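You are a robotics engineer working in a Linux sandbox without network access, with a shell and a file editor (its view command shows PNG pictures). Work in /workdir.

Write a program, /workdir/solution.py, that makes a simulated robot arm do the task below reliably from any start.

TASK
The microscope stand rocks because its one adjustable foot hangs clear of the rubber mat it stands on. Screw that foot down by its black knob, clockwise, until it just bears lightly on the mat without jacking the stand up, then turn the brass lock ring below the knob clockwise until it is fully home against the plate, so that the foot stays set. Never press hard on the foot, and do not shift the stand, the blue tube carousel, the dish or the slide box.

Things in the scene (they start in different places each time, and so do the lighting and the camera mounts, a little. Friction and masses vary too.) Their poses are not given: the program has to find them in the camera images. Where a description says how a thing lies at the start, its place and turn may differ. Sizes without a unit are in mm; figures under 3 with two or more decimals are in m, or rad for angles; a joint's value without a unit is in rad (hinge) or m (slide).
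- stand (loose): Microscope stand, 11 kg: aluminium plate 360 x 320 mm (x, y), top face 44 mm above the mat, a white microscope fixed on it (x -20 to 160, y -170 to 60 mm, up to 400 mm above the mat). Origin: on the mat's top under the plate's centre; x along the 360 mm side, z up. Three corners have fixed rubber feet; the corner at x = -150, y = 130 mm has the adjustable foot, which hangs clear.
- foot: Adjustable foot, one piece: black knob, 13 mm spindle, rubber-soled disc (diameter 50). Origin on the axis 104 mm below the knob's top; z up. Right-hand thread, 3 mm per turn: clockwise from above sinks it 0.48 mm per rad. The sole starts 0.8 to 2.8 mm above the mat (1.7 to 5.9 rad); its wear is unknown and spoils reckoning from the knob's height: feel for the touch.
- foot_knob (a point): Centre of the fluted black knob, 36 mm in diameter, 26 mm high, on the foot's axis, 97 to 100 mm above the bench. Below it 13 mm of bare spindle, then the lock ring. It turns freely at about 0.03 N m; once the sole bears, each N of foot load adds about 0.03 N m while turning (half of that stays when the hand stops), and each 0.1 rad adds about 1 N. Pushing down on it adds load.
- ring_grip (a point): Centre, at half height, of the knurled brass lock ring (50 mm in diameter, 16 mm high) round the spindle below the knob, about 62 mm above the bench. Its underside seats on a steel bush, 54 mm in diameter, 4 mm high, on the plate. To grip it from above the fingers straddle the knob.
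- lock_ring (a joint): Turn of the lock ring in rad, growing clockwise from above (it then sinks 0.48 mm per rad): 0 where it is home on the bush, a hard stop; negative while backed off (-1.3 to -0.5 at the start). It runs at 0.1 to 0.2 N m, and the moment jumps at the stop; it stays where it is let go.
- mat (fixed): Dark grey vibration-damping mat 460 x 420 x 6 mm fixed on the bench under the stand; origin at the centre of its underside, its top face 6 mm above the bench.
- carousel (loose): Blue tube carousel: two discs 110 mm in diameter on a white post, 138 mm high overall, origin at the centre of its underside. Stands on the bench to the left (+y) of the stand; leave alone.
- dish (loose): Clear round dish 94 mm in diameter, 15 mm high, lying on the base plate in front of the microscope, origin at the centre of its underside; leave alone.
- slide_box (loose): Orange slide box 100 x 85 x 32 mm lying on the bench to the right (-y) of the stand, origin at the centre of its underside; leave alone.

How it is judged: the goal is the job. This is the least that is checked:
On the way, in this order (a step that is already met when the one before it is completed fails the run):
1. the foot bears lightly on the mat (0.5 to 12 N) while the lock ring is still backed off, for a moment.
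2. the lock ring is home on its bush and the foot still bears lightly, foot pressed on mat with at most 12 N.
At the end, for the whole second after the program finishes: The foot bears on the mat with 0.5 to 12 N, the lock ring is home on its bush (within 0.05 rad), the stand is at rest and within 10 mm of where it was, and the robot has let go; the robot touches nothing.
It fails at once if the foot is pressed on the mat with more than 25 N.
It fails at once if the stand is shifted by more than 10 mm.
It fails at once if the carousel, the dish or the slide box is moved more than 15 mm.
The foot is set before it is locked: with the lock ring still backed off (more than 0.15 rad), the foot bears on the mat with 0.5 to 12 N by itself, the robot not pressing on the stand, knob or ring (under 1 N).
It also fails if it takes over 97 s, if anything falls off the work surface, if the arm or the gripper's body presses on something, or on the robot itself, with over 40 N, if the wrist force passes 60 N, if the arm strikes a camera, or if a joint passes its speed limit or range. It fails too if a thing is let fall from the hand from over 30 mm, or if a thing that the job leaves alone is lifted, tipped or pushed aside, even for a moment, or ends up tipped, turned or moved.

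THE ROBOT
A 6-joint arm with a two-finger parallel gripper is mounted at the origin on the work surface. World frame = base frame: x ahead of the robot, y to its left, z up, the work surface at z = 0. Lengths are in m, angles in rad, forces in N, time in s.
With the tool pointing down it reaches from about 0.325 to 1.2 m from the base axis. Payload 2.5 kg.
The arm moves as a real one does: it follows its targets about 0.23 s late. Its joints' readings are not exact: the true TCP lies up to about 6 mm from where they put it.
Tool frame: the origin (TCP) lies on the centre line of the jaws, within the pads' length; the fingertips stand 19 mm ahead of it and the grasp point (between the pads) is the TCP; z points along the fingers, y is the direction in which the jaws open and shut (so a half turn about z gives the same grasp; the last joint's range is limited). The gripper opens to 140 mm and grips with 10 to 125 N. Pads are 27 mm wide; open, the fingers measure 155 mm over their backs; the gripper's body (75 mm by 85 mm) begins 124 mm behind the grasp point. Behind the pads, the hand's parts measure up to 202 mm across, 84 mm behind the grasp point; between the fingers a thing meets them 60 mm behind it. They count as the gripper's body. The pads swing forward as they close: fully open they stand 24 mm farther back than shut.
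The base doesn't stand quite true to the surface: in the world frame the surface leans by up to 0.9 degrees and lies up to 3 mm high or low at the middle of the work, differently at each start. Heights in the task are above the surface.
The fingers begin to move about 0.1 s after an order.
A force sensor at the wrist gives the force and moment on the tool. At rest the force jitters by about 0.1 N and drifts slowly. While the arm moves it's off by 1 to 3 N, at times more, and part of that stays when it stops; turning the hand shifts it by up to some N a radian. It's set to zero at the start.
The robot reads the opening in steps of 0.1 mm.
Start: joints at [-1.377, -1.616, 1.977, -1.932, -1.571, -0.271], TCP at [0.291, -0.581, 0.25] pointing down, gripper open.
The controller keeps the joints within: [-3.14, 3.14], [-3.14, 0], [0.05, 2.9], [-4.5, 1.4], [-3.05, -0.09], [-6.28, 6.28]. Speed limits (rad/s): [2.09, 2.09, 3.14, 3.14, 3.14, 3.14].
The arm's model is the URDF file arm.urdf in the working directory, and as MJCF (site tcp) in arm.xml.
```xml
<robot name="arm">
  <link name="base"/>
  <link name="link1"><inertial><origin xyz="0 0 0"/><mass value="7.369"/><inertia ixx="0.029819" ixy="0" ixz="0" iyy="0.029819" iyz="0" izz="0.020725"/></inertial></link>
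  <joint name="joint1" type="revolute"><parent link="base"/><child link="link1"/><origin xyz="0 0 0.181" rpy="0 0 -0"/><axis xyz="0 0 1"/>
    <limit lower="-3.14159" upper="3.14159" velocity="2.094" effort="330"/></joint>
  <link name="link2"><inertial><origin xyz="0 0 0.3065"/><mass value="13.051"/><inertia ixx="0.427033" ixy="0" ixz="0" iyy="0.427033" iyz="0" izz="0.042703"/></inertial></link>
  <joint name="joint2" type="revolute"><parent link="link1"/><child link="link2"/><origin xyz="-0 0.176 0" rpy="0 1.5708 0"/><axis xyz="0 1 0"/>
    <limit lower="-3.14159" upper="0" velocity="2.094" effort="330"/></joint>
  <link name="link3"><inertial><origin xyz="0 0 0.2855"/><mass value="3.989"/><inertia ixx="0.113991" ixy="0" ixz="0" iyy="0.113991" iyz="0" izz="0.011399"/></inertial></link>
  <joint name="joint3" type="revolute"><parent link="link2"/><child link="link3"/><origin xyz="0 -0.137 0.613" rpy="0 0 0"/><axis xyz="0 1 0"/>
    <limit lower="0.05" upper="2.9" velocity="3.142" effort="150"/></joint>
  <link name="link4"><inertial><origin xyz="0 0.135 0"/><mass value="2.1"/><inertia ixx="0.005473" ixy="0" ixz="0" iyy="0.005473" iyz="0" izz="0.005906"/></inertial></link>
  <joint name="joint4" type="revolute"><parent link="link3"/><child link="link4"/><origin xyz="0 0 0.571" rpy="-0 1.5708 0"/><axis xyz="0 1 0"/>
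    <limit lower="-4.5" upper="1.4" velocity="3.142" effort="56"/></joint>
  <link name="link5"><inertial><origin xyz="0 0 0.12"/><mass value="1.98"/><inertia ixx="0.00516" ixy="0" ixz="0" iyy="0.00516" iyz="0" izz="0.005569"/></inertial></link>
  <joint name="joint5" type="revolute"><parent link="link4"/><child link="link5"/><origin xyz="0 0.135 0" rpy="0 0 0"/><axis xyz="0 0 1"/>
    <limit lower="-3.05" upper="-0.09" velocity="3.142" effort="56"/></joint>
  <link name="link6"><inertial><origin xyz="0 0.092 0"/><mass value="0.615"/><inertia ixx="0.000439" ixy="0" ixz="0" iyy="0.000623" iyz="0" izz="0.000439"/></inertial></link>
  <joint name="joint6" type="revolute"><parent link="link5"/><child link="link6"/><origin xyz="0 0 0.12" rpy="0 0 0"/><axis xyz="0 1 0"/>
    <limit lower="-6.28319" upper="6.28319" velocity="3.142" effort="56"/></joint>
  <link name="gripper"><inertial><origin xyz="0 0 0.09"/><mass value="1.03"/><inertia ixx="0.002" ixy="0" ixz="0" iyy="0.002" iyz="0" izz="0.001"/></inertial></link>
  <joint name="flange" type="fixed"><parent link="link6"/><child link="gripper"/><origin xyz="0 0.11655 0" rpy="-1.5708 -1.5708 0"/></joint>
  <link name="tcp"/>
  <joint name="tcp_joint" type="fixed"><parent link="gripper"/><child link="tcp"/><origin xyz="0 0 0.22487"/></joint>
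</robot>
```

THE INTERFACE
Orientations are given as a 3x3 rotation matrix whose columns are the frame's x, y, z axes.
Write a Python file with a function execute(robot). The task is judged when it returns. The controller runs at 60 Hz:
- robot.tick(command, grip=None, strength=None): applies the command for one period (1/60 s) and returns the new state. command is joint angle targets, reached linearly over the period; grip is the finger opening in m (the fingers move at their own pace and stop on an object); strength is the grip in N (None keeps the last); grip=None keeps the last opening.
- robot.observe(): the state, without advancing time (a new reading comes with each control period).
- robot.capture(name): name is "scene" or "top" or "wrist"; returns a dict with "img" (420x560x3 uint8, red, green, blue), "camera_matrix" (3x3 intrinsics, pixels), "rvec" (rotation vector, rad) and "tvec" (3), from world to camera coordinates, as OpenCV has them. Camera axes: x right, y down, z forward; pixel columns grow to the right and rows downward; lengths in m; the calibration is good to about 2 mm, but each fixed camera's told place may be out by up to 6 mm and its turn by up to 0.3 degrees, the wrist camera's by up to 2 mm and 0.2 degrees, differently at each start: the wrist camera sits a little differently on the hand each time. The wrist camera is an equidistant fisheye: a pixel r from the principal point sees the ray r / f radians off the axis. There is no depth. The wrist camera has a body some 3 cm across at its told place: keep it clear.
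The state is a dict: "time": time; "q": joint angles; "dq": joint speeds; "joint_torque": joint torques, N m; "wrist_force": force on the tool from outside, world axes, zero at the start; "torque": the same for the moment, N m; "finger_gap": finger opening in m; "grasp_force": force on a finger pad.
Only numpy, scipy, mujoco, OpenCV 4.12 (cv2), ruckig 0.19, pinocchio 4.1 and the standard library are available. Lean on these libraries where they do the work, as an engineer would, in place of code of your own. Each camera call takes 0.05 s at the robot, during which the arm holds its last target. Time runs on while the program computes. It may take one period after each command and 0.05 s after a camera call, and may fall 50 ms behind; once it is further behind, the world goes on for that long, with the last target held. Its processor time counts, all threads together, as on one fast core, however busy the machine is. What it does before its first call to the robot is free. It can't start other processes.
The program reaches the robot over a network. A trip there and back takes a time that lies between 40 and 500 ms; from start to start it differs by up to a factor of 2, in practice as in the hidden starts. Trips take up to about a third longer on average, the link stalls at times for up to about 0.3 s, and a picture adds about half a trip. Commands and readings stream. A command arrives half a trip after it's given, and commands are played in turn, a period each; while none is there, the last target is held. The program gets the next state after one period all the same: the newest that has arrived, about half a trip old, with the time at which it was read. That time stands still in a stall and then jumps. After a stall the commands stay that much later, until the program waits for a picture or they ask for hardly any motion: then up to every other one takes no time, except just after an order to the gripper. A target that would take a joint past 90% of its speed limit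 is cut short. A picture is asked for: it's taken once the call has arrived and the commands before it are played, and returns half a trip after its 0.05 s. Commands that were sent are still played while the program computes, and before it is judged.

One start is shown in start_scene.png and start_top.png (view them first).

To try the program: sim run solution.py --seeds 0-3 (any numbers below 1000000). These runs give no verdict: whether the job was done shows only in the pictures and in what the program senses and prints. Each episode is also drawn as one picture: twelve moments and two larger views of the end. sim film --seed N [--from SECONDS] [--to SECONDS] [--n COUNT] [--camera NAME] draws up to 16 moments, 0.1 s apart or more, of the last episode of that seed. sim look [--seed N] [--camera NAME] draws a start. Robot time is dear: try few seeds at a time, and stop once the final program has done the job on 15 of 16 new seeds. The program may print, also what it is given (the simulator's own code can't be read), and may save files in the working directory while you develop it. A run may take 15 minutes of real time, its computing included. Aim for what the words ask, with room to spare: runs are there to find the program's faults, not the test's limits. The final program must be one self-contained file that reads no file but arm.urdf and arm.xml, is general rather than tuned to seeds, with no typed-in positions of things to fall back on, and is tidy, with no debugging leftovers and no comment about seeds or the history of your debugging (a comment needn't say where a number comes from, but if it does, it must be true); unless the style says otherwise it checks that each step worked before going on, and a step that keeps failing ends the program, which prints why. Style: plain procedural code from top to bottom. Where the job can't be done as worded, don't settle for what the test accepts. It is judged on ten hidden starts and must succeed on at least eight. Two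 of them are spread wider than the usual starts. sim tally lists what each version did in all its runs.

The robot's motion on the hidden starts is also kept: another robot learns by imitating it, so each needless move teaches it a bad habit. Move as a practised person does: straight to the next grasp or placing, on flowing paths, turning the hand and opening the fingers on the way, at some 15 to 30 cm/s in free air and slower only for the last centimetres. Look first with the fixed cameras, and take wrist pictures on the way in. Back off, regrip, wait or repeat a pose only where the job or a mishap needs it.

View /workdir/start_scene.png

View /workdir/start_top.png

```bash
cd /workdir; ls -la; cat arm.xml; sim --help; nproc; python -V
```

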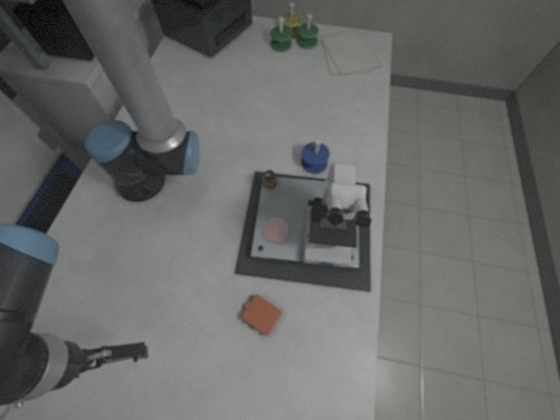

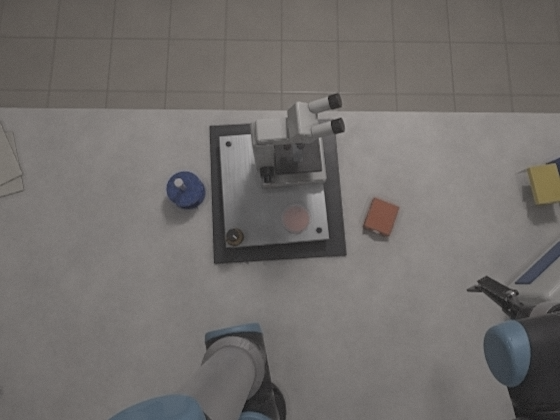

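```text
total 580
drwxr-xr-x  3 agent agent   4096 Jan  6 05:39 .
drwxr-xr-x 23 root  root    4096 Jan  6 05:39 ..
-rw-r--r--  1 agent agent   2862 Jan  1  1970 arm.urdf
-rw-r--r--  1 agent agent   1916 Jan  1  1970 arm.xml
drwxr-xr-x  2 agent agent   4096 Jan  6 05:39 pics
-rw-r--r--  1 agent agent 293561 Jan  1  1970 start_scene.png
-rw-r--r--  1 agent agent 275435 Jan  1  1970 start_top.png
<mujoco model="arm">
  <compiler angle="radian" eulerseq="XYZ"/>
  <worldbody>
    <body name="link1" pos="0 0 0.181" euler="0 0 -0">
      <joint name="joint1" axis="0 0 1" range="-3.14159 3.14159" armature="7.39"/>
      <inertial pos="0 0 0" mass="7.369" fullinertia="0.029819 0.029819 0.020725 0 0 0"/>
      <body name="link2" pos="-0 0.176 0" euler="0 1.5708 0">
        <joint name="joint2" axis="0 1 0" range="-3.14159 0" armature="7.4"/>
        <inertial pos="0 0 0.3065" mass="13.051" fullinertia="0.427033 0.427033 0.042703 0 0 0"/>
        <body name="link3" pos="0 -0.137 0.613" euler="0 0 0">
          <joint name="joint3" axis="0 1 0" range="0.05 2.9" armature="2.78"/>
          <inertial pos="0 0 0.2855" mass="3.989" fullinertia="0.113991 0.113991 0.011399 0 0 0"/>
          <body name="link4" pos="0 0 0.571" euler="-0 1.5708 0">
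            <joint name="joint4" axis="0 1 0" range="-4.5 1.4" armature="0.849"/>
            <inertial pos="0 0.135 0" mass="2.1" fullinertia="0.005473 0.005473 0.005906 0 0 0"/>
            <body name="link5" pos="0 0.135 0" euler="0 0 0">
              <joint name="joint5" axis="0 0 1" range="-3.05 -0.09" armature="0.84"/>
              <inertial pos="0 0 0.12" mass="1.98" fullinertia="0.00516 0.00516 0.005569 0 0 0"/>
              <body name="link6" pos="0 0 0.12" euler="0 0 0">
                <joint name="joint6" axis="0 1 0" range="-6.28319 6.28319" armature="0.833"/>
                <inertial pos="0 0.092 0" mass="0.615" fullinertia="0.000439 0.000623 0.000439 0 0 0"/>
                <body name="gripper" pos="0 0.11655 0" euler="-1.5708 -1.5708 0">
                  <inertial pos="0 0 0.090" mass="1.03" diaginertia="0.002 0.002 0.001"/>
                  <site name="tcp" pos="0 0 0.22487"/>
                </body>
              </body>
            </body>
          </body>
        </body>
      </body>
    </body>
  </worldbody>
</mujoco>usage: sim [-h] {run,look,film,tally} ...

positional arguments:
  {run,look,film,tally}

options:
  -h, --help            show this help message and exit
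4
Python 3.13.15
```

```bash
cd /workdir; sim run --help; sim look --help; sim film --help; sim tally; ls pics; python -c "
import cv2
for n,b in (('top',(190,190,290,270)),('scene',(230,140,330,220))):
    im=cv2.imread(f'start_{n}.png'); print(im.shape)
    cv2.imwrite(f'/tmp/z_{n}.png',cv2.resize(im[b[1]:b[3],b[0]:b[2]],None,fx=8,fy=8,interpolation=cv2.INTER_CUBIC))
"; python -c "import matplotlib; print(matplotlib.__version__)"; pip list 2>/dev/null
```

View /tmp/z_top.png

View /tmp/z_scene.png

```text
usage: sim run [-h] [--seeds SEEDS] [--film] program

positional arguments:
  program

options:
  -h, --help     show this help message and exit
  --seeds SEEDS
  --film
usage: sim look [-h] [--seed SEED] [--camera CAMERA]

options:
  -h, --help       show this help message and exit
  --seed SEED
  --camera CAMERA
usage: sim film [-h] [--seed SEED] [--from START] [--to STOP] [--n N]
                [--camera CAMERA]

options:
  -h, --help       show this help message and exit
  --seed SEED
  --from START
  --to STOP
  --n N
  --camera CAMERA
no runs yet
(420, 560, 3)
(420, 560, 3)
Traceback (most recent call last):
  File "<string>", line 1, in <module>
    import matplotlib; print(matplotlib.__version__)
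    ^^^^^^^^^^^^^^^^^
ModuleNotFoundError: No module named 'matplotlib'
```

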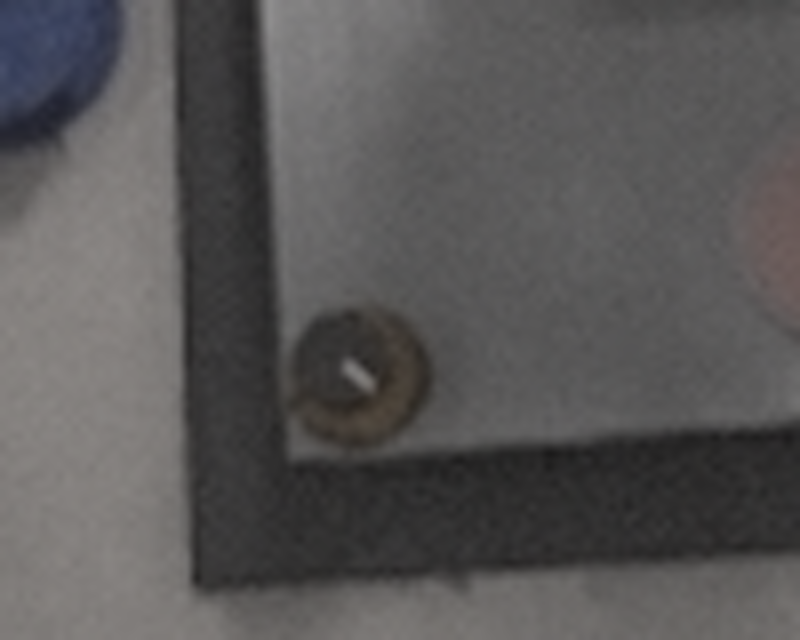

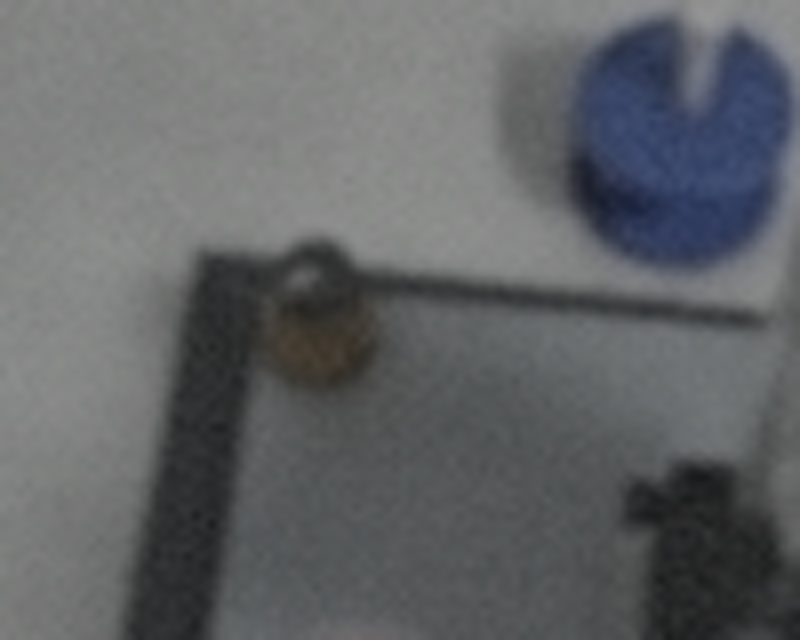

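```bash
cd /workdir; mkdir -p dev; cat > dev/grab.py <<'E'
import numpy as np, pickle, time
def execute(robot):
    s=robot.observe(); out={'s':s}
    print(s)
    for n in ('top','scene','wrist'):
        c=robot.capture(n); out[n]=c
        print(n,robot.observe()['time'],{k:np.round(v,4).tolist() for k,v in c.items() if k!='img'})
    pickle.dump(out,open(f'/workdir/dev/grab_{int(time.time()*1000)}.pkl','wb'))
E
sim run dev/grab.py --seeds 0-1; for s in 1 2 3; do sim look --seed $s; done; sim look --seed 0 --camera wrist; ls pics dev
```

```text
seed 0: ran (1.84 s)
  peaks (forces smoothed over 0.04 s; joint_speed as a share of its limit): {'wrist_N': 0.03, 'joint_speed': 0.0}
  printed:
    {'time': 0.0, 'q': array([-1.37701019, -1.61630536,  1.97741909, -1.93189627, -1.57079912,
           -0.27102629]), 'dq': array([ 0.00076626, -0.00071997, -0.0004102 , -0.00072468, -0.00085396,
            0.0001182 ]), 'joint_torque': array([-3.19715312e-01, -3.95467621e+01, -4.49006888e+01, -4.28719639e+00,
            5.12171867e-03,  1.42353617e-03]), 'wrist_force': array([0., 0., 0.]), 'torque': array([-3.01709311e-05, -4.24514640e-04,  2.56793321e-04]), 'grasp_force': 0.0, 'finger_gap': 0.140026}
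    top 0.1417 {'camera_matrix': [[386.0657, 0.0, 279.2561], [0.0, 386.0657, 212.9913], [0.0, 0.0, 1.0]], 'rvec': [2.1082, -2.125, 0.2003], 'tvec': [-0.0639, 0.5859, 1.1155]}
    scene 0.3167 {'camera_matrix': [[291.3076, 0.0, 277.8532], [0.0, 291.3076, 207.6875], [0.0, 0.0, 1.0]], 'rvec': [2.6701, 0.2496, -0.0601], 'tvec': [-0.5457, -0.106, 1.191]}
    wrist 0.5 {'camera_matrix': [[332.9565, 0.0, 283.1068], [0.0, 332.9565, 213.2613], [0.0, 0.0, 1.0]], 'rvec': [-0.7054, 2.9839, 0.3542], 'tvec': [-0.0138, 0.6025, 0.6133]}
seed 1: ran (1.85 s)
  peaks (forces smoothed over 0.04 s; joint_speed as a share of its limit): {'wrist_N': 0.03, 'joint_speed': 0.0}
  printed:
    {'time': 0.0, 'q': array([-1.37699779, -1.61629418,  1.9774021 , -1.93190812, -1.57079554,
           -0.27099393]), 'dq': array([-9.65960727e-05,  2.11861812e-04, -6.54754533e-04, -5.36508598e-04,
            1.21109187e-03,  1.02513268e-03]), 'joint_torque': array([ 4.56002103e-01, -4.00765258e+01, -4.47823339e+01, -4.27140665e+00,
            4.14095115e-02,  3.34136375e-03]), 'wrist_force': array([0., 0., 0.]), 'torque': array([0.00492037, 0.00328005, 0.00185405]), 'grasp_force': 0.0, 'finger_gap': 0.140026}
    top 0.1417 {'camera_matrix': [[386.0657, 0.0, 279.2561], [0.0, 386.0657, 212.9913], [0.0, 0.0, 1.0]], 'rvec': [2.0742, -2.1641, 0.1984], 'tvec': [-0.0282, 0.5841, 1.1387]}
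    scene 0.325 {'camera_matrix': [[291.3076, 0.0, 277.8532], [0.0, 291.3076, 207.6875], [0.0, 0.0, 1.0]], 'rvec': [2.6346, 0.2491, -0.0744], 'tvec': [-0.5487, -0.0942, 1.1719]}
    wrist 0.5083 {'camera_matrix': [[332.9565, 0.0, 283.1068], [0.0, 332.9565, 213.2613], [0.0, 0.0, 1.0]], 'rvec': [-0.7054, 2.9839, 0.3542], 'tvec': [-0.0138, 0.6025, 0.6133]}
2 run
picture: /workdir/pics/look_1.png
picture: /workdir/pics/look_2.png
picture: /workdir/pics/look_3.png
picture: /workdir/pics/look_4.png
dev:
grab.py
grab_1799214006494.pkl
grab_1799214006541.pkl

pics:
look_1.png
look_2.png
look_3.png
look_4.png
```

View /workdir/pics/look_1.png

View /workdir/pics/look_4.png

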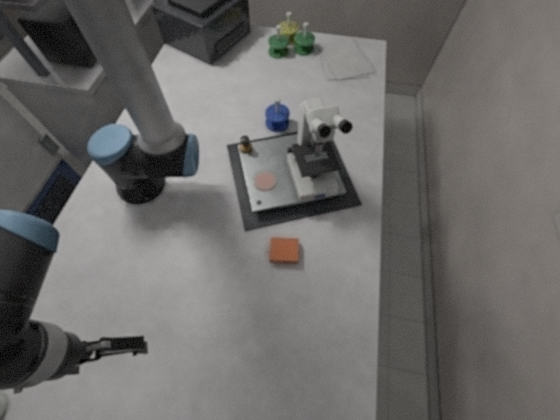

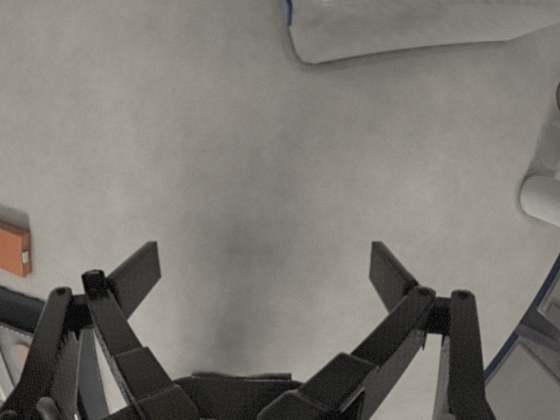

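```bash
cd /workdir; mkdir -p dev/looks; for s in $(seq 0 15); do for c in top scene; do p=$(sim look --seed $s --camera $c | awk '{print $2}'); mv $p dev/looks/${c}_$s.png; done; done; python -c "
import cv2,numpy as np
for c,b in (('top',(130,60,430,330)),('scene',(170,80,420,330))):
    ims=[cv2.imread(f'dev/looks/{c}_{s}.png')[b[1]:b[3],b[0]:b[2]] for s in range(16)]
    cv2.imwrite(f'/tmp/m_{c}.png',cv2.resize(np.vstack([np.hstack(ims[i*4:i*4+4]) for i in range(4)]),None,fx=1.4,fy=1.4))
"
```

View /tmp/m_top.png

View /tmp/m_scene.png

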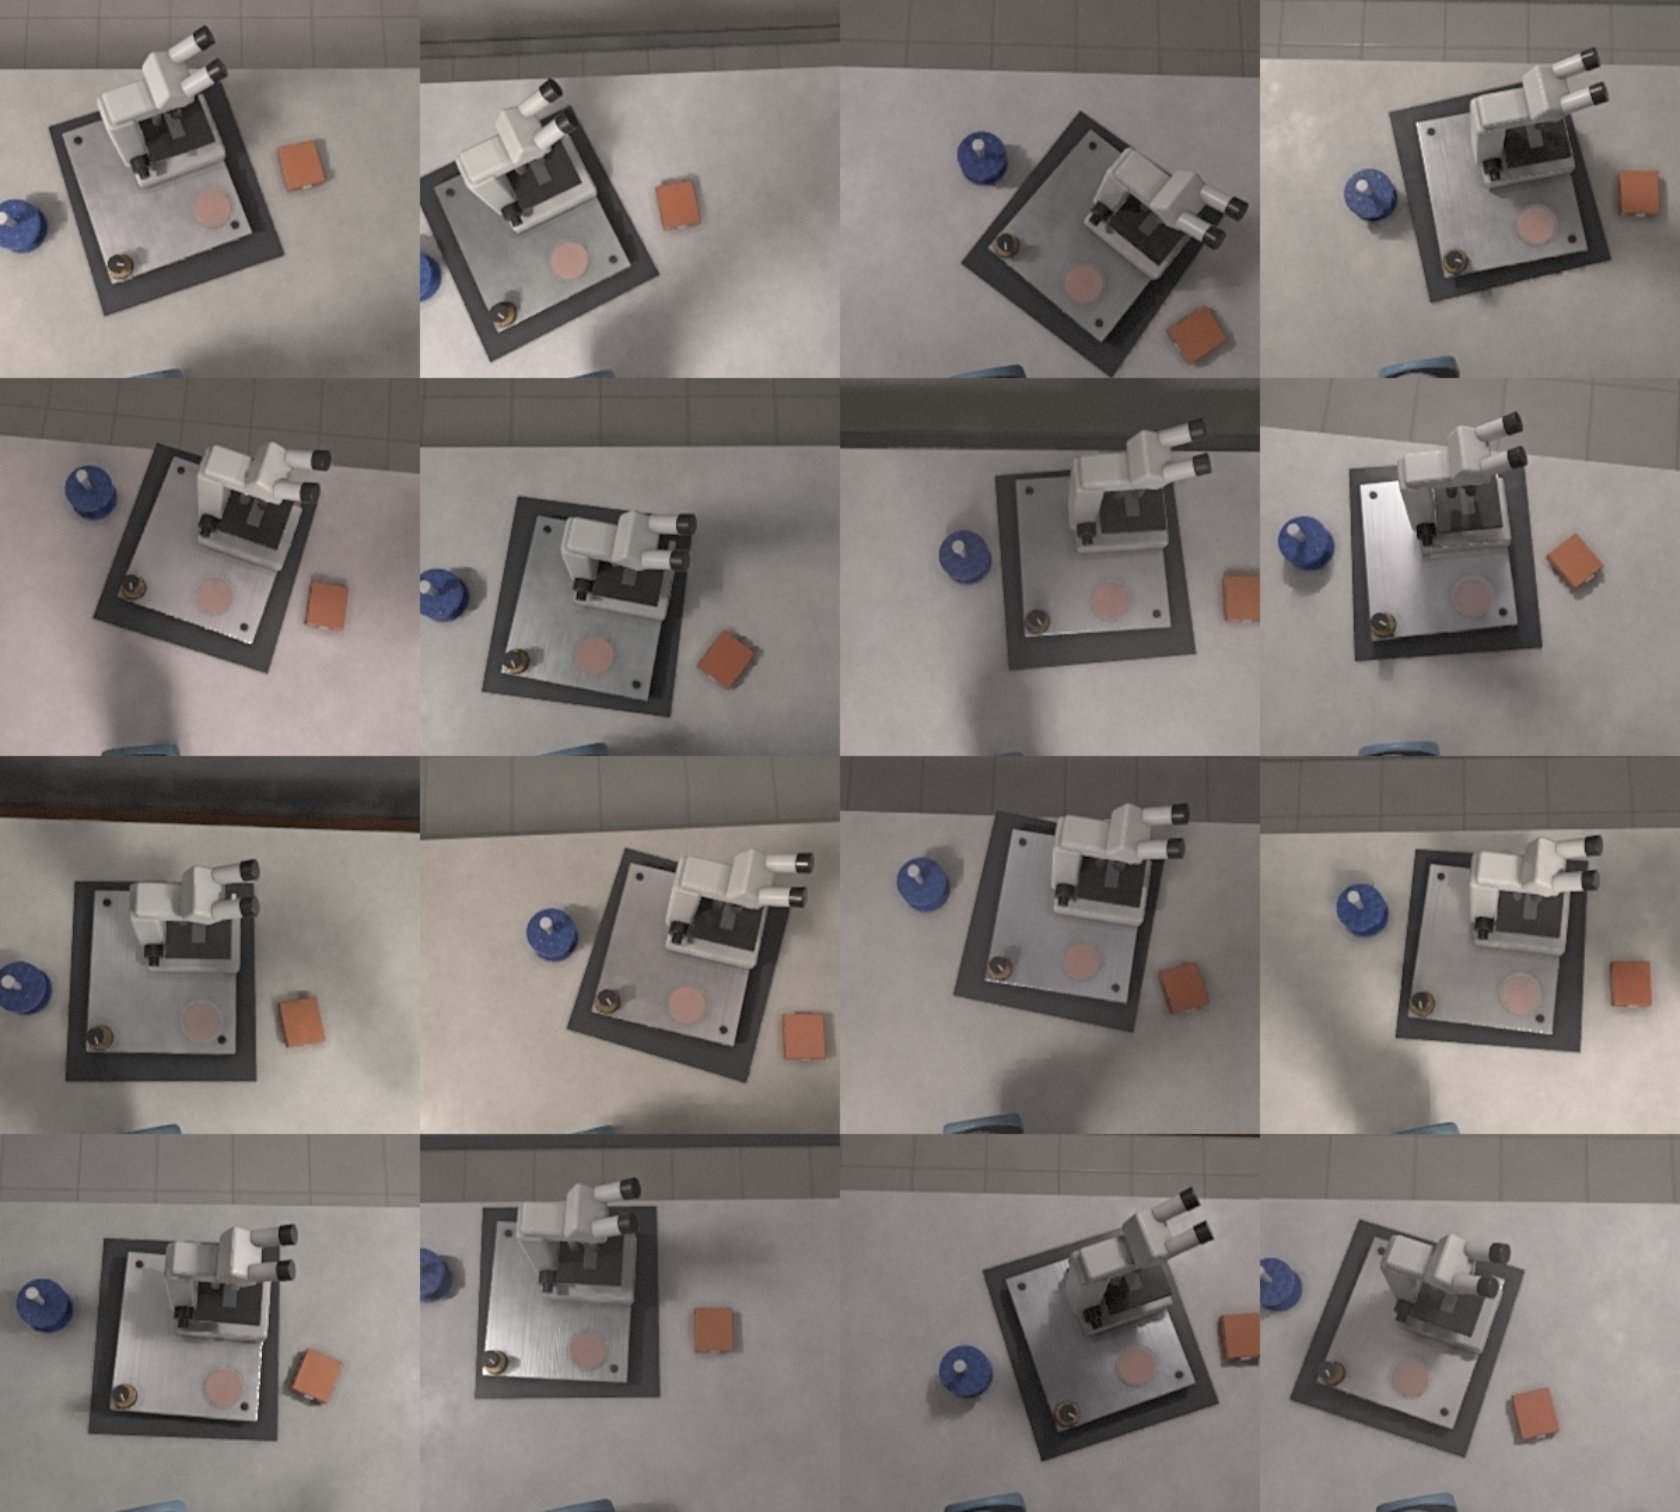

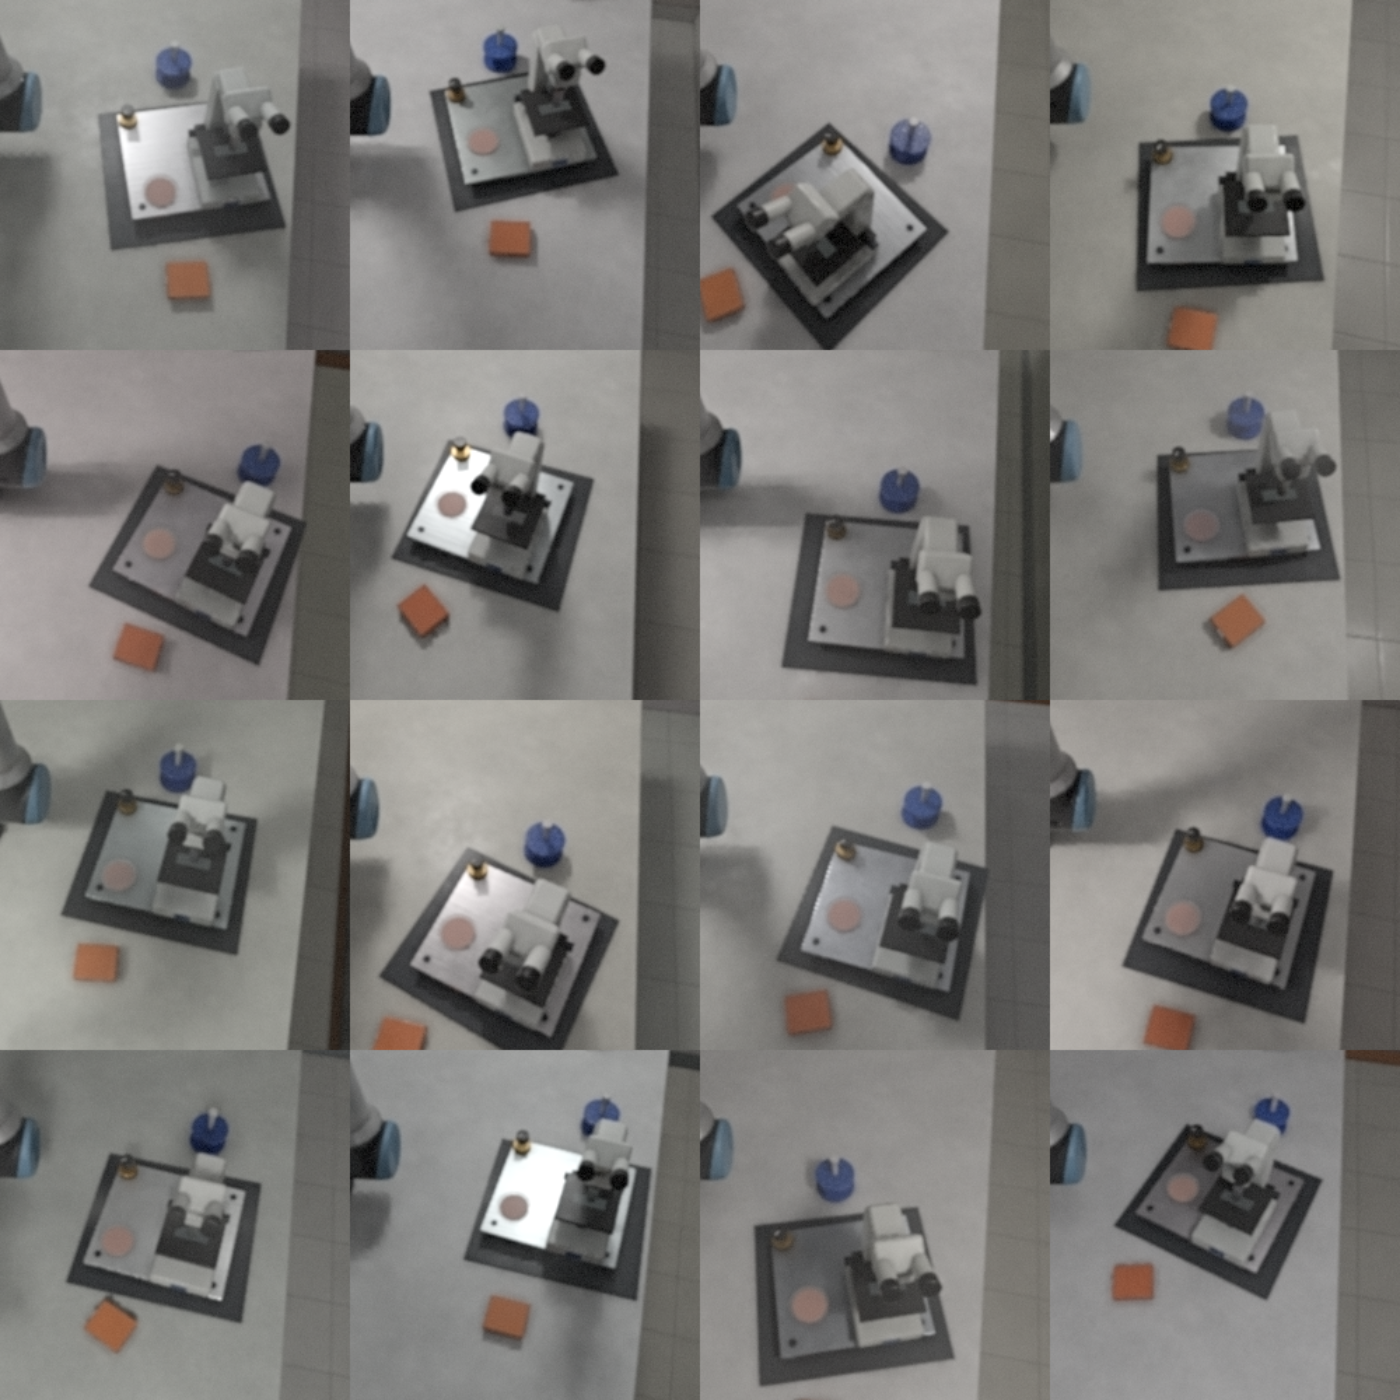

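```bash
cd /workdir; cat > dev/a.py <<'E'
import numpy as np, pickle, glob, cv2, mujoco
np.set_printoptions(precision=4,suppress=True)
m=mujoco.MjModel.from_xml_path('arm.xml'); d=mujoco.MjData(m)
for f in sorted(glob.glob('dev/grab_*.pkl')):
    o=pickle.load(open(f,'rb')); d.qpos[:]=o['s']['q']; mujoco.mj_kinematics(m,d)
    p=d.site_xpos[0]; R=d.site_xmat[0].reshape(3,3); print(p,R)
    for n in ('top','scene','wrist'):
        c=o[n]; Rc=cv2.Rodrigues(np.array(c['rvec']))[0]; pc=-Rc.T@np.ravel(c['tvec']); print(n,pc)
    print(R.T@(pc-p)); print(R.T@Rc.T)
rows=[]
for c in ('top','scene'):
    t=[]
    for s in range(16):
        im=cv2.imread(f'dev/looks/{c}_{s}.png').astype(np.float32)
        im=cv2.GaussianBlur(im,(0,0),1.2)
        im*=im.mean()/np.median(im.reshape(-1,3),0)
        b,g,r=np.log(im+8).transpose(2,0,1)
        y=np.minimum(g-b,r-b)-0.5*np.maximum(0,(r-g)-(g-b))
        t.append(np.clip(y*600,0,255).astype(np.uint8)[::1,::1])
    cv2.imwrite(f'/tmp/y_{c}.png',cv2.resize(np.vstack([np.hstack(t[i*4:i*4+4]) for i in range(4)]),None,fx=.7,fy=.7))
E
python dev/a.py
```

View /tmp/y_top.png

```text
[ 0.2914 -0.5811  0.2502] [[ 0.4482 -0.8939 -0.    ]
 [-0.8939 -0.4482  0.    ]
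 [-0.      0.     -1.    ]]
top [ 0.3562 -0.0528  1.2284]
scene [ 0.668  -0.5247  0.9807]
wrist [ 0.3146 -0.6582  0.4551]
[ 0.0794  0.0138 -0.2049]
[[-0.0004 -0.9722 -0.2343]
 [ 1.     -0.0006  0.0006]
 [-0.0008 -0.2343  0.9722]]
[ 0.2913 -0.581   0.2502] [[ 0.4483 -0.8939 -0.    ]
 [-0.8939 -0.4483  0.    ]
 [-0.      0.     -1.    ]]
top [ 0.3587 -0.0745  1.2073]
scene [ 0.6533 -0.5127  1.0188]
wrist [ 0.3146 -0.6582  0.4551]
[ 0.0794  0.0138 -0.2049]
[[-0.0005 -0.9722 -0.2343]
 [ 1.     -0.0006  0.0006]
 [-0.0008 -0.2343  0.9722]]
```

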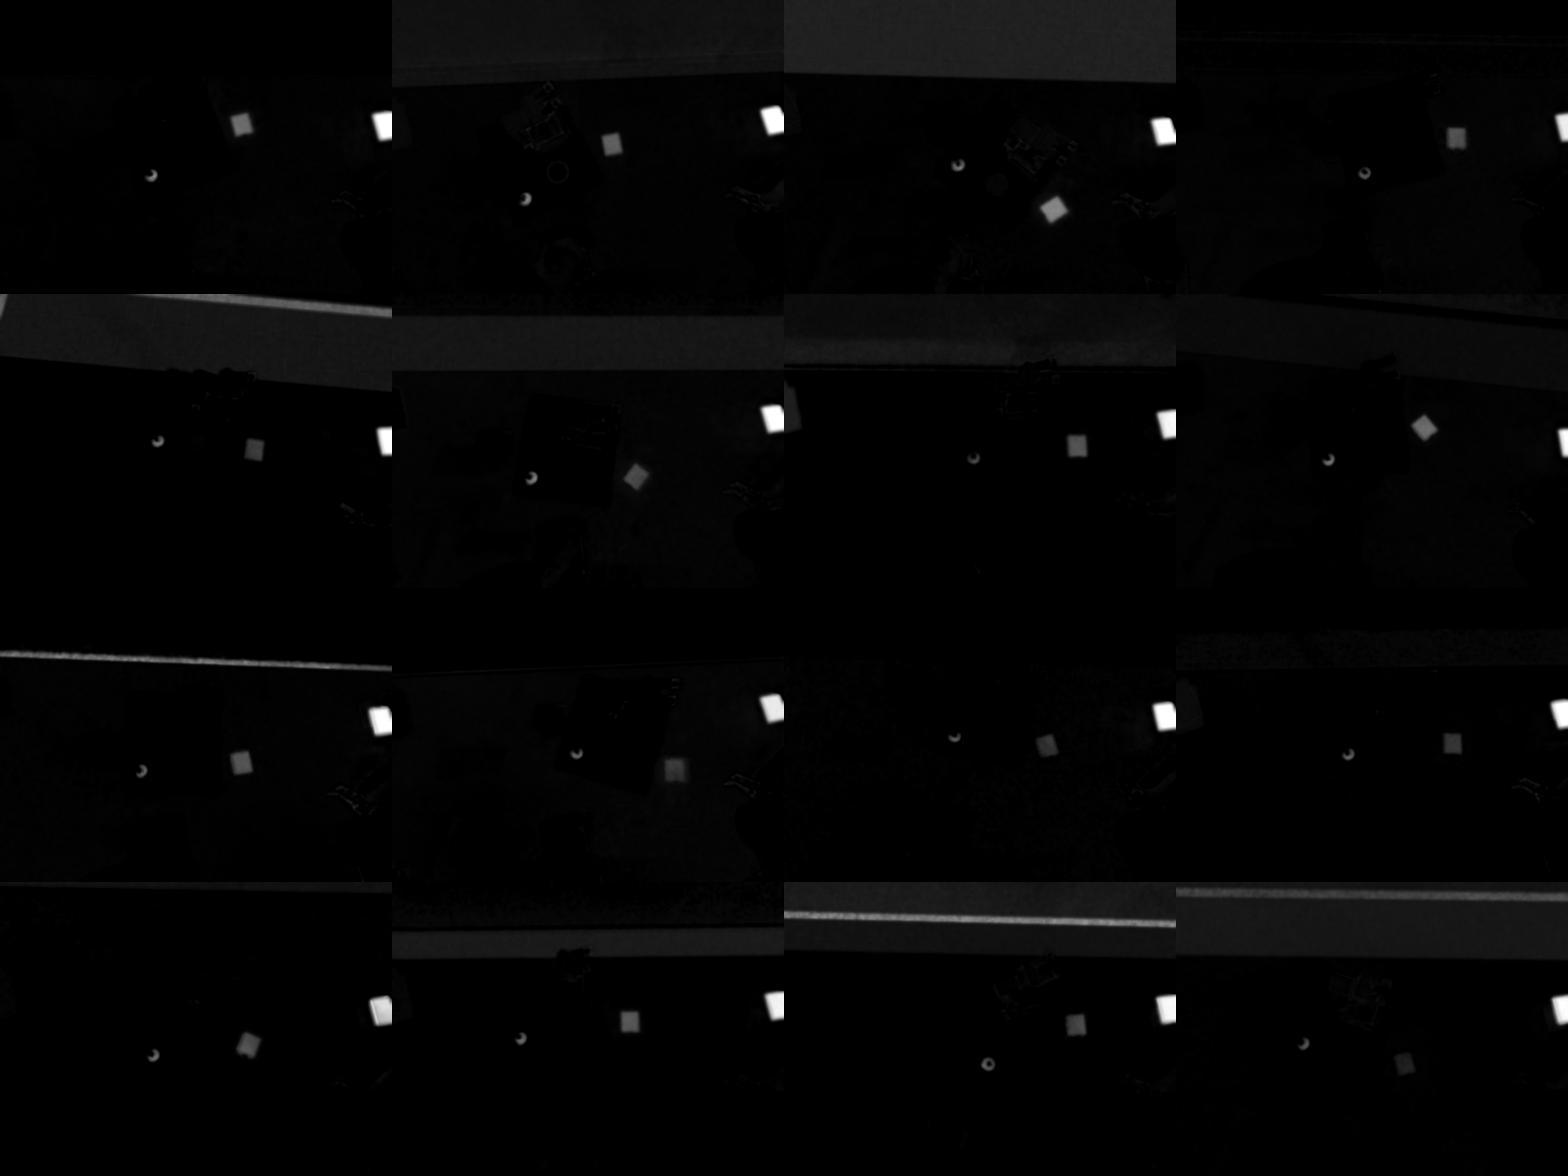

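```bash
cd /workdir; cat > dev/base.py <<'E'
import cv2, mujoco, numpy as np, pickle, time
DT=1/60
MODEL=mujoco.MjModel.from_xml_path('/workdir/arm.xml'); DATA=mujoco.MjData(MODEL)
def fk(q):
    DATA.qpos[:]=q; mujoco.mj_kinematics(MODEL,DATA)
    return DATA.site_xpos[0].copy(), DATA.site_xmat[0].reshape(3,3).copy()
def ik(p,q6,q,down=np.array([0,0,-1.])):
    q=q.copy(); q[5]=q6; jp=np.zeros((3,6)); jr=np.zeros((3,6))
    for _ in range(30):
        pos,R=fk(q); mujoco.mj_comPos(MODEL,DATA); mujoco.mj_jacSite(MODEL,DATA,jp,jr,0)
        e=np.r_[p-pos,np.cross(R[:,2],down)[:2]]
        if np.abs(e).max()<1e-7: break
        q[:5]+=np.clip(np.linalg.solve(np.vstack([jp,jr[:2]])[:,:5],e),-.3,.3)
    return q
def project(c,P,fish=False):
    X=P@cv2.Rodrigues(np.array(c['rvec'],float))[0].T+np.ravel(c['tvec']); K=np.array(c['camera_matrix'])
    if fish:
        r=np.hypot(X[...,0],X[...,1])+1e-12; uv=X[...,:2]*(np.arctan2(r,X[...,2])/r)[...,None]
    else: uv=X[...,:2]/X[...,2:]
    return uv*[K[0,0],K[1,1]]+K[:2,2]
def sample(im,uv):
    uv=uv.astype(np.float32)
    return cv2.remap(im,uv[...,0],uv[...,1],cv2.INTER_LINEAR,borderMode=cv2.BORDER_REPLICATE)
def brass(img,blur=1.0):
    im=cv2.GaussianBlur(img.astype(np.float32),(0,0),blur)
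    med=np.median(im[::4,::4].reshape(-1,3),0); im*=med.mean()/med
    r,g,b=np.log(im+8).transpose(2,0,1)
    return np.minimum(g-b,r-b)-0.5*np.maximum(0,(r-g)-(g-b))
def coarse(top,scene):
    xs=np.arange(.2,1.0,.003); ys=np.arange(-.45,.6,.003)
    G=np.stack([*np.meshgrid(xs,ys),np.full((len(ys),len(xs)),.066)],-1)
    k=np.hypot(*np.mgrid[-20:21,-20:21])*.003
    disc=(k<.025).astype(np.float32); disc/=disc.sum()
    band=((k>.042)&(k<.05)).astype(np.uint8)
    S=[]
    for c in (top,scene):
        y=sample(brass(c['img']),project(c,G))
        S.append(cv2.filter2D(y,-1,disc)-cv2.dilate(cv2.GaussianBlur(y,(0,0),1.5),band))
    tot=S[0]+cv2.dilate(S[1],np.ones((9,9)))
    i=np.unravel_index(tot.argmax(),tot.shape)
    return G[i],[s[i] for s in S],tot
def yaw_of(top,p):
    t=np.linspace(.04,.26,23); g=np.log(cv2.cvtColor(top['img'],cv2.COLOR_RGB2GRAY).astype(np.float32)+8)
    yaws=np.radians(np.arange(-180,180,1.)); sc=0
    def val(off):
        pts=np.r_[np.c_[t,np.full_like(t,off)],np.c_[np.full_like(t,-off),-t]]
        z=(pts[:,0]+1j*pts[:,1])[None]*np.exp(1j*yaws)[:,None]
        return sample(g,project(top,np.stack([p[0]+z.real,p[1]+z.imag,np.full(z.shape,.05)],-1)))
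    sc=np.clip(np.minimum(val(.016),val(0.))-val(.044),-.3,.3).mean(1)
    return yaws[sc.argmax()],sc.max()
E
cat > dev/t1.py <<'E'
import sys; sys.path.insert(0,'dev')
from base import *
import glob
o=pickle.load(open(sorted(glob.glob('dev/grab_*.pkl'))[0],'rb'))
for s in range(16):
    top=dict(o['top']); top['img']=cv2.imread(f'dev/looks/top_{s}.png')[...,::-1].copy()
    sc=dict(o['scene']); sc['img']=cv2.imread(f'dev/looks/scene_{s}.png')[...,::-1].copy()
    t=time.time(); p,v,tot=coarse(top,sc); y,ys=yaw_of(top,p)
    print(s,p.round(3),np.round(v,3),round(np.degrees(y)),round(ys,2),round(time.time()-t,3))
E
python dev/t1.py
```

```text
0 [0.473 0.141 0.066] [0.137 0.092] 16 0.3 0.05
1 [0.377 0.216 0.066] [0.131 0.092] 23 0.3 0.033
2 [0.512 0.042 0.066] [0.125 0.047] -44 0.3 0.033
3 [ 0.473 -0.012  0.066] [ 0.085 -0.129] 7 0.3 0.034
4 [0.596 0.111 0.066] [0.134 0.078] -24 0.3 0.033
5 [0.428 0.192 0.066] [ 0.07  -0.064] -13 0.3 0.031
6 [ 0.515 -0.03   0.066] [ 0.065 -0.096] 0 0.3 0.03
7 [0.491 0.135 0.066] [-0.051 -0.1  ] 8 0.1 0.03
8 [0.443 0.186 0.066] [0.126 0.037] -5 0.3 0.031
9 [ 0.509 -0.006  0.066] [ 0.113 -0.056] -17 0.3 0.03
10 [0.515 0.03  0.066] [-0.04  -0.007] -116 0.09 0.029
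11 [0.512 0.048 0.066] [ 0.098 -0.007] -12 0.3 0.029
12 [0.482 0.129 0.066] [0.112 0.05 ] -5 0.3 0.03
13 [0.56  0.24  0.066] [0.101 0.152] -7 0.3 0.032
14 [ 0.428 -0.087  0.066] [ 0.086 -0.116] 17 0.3 0.032
15 [0.515 0.24  0.066] [-0.029  0.036] -15 0.28 0.032
```

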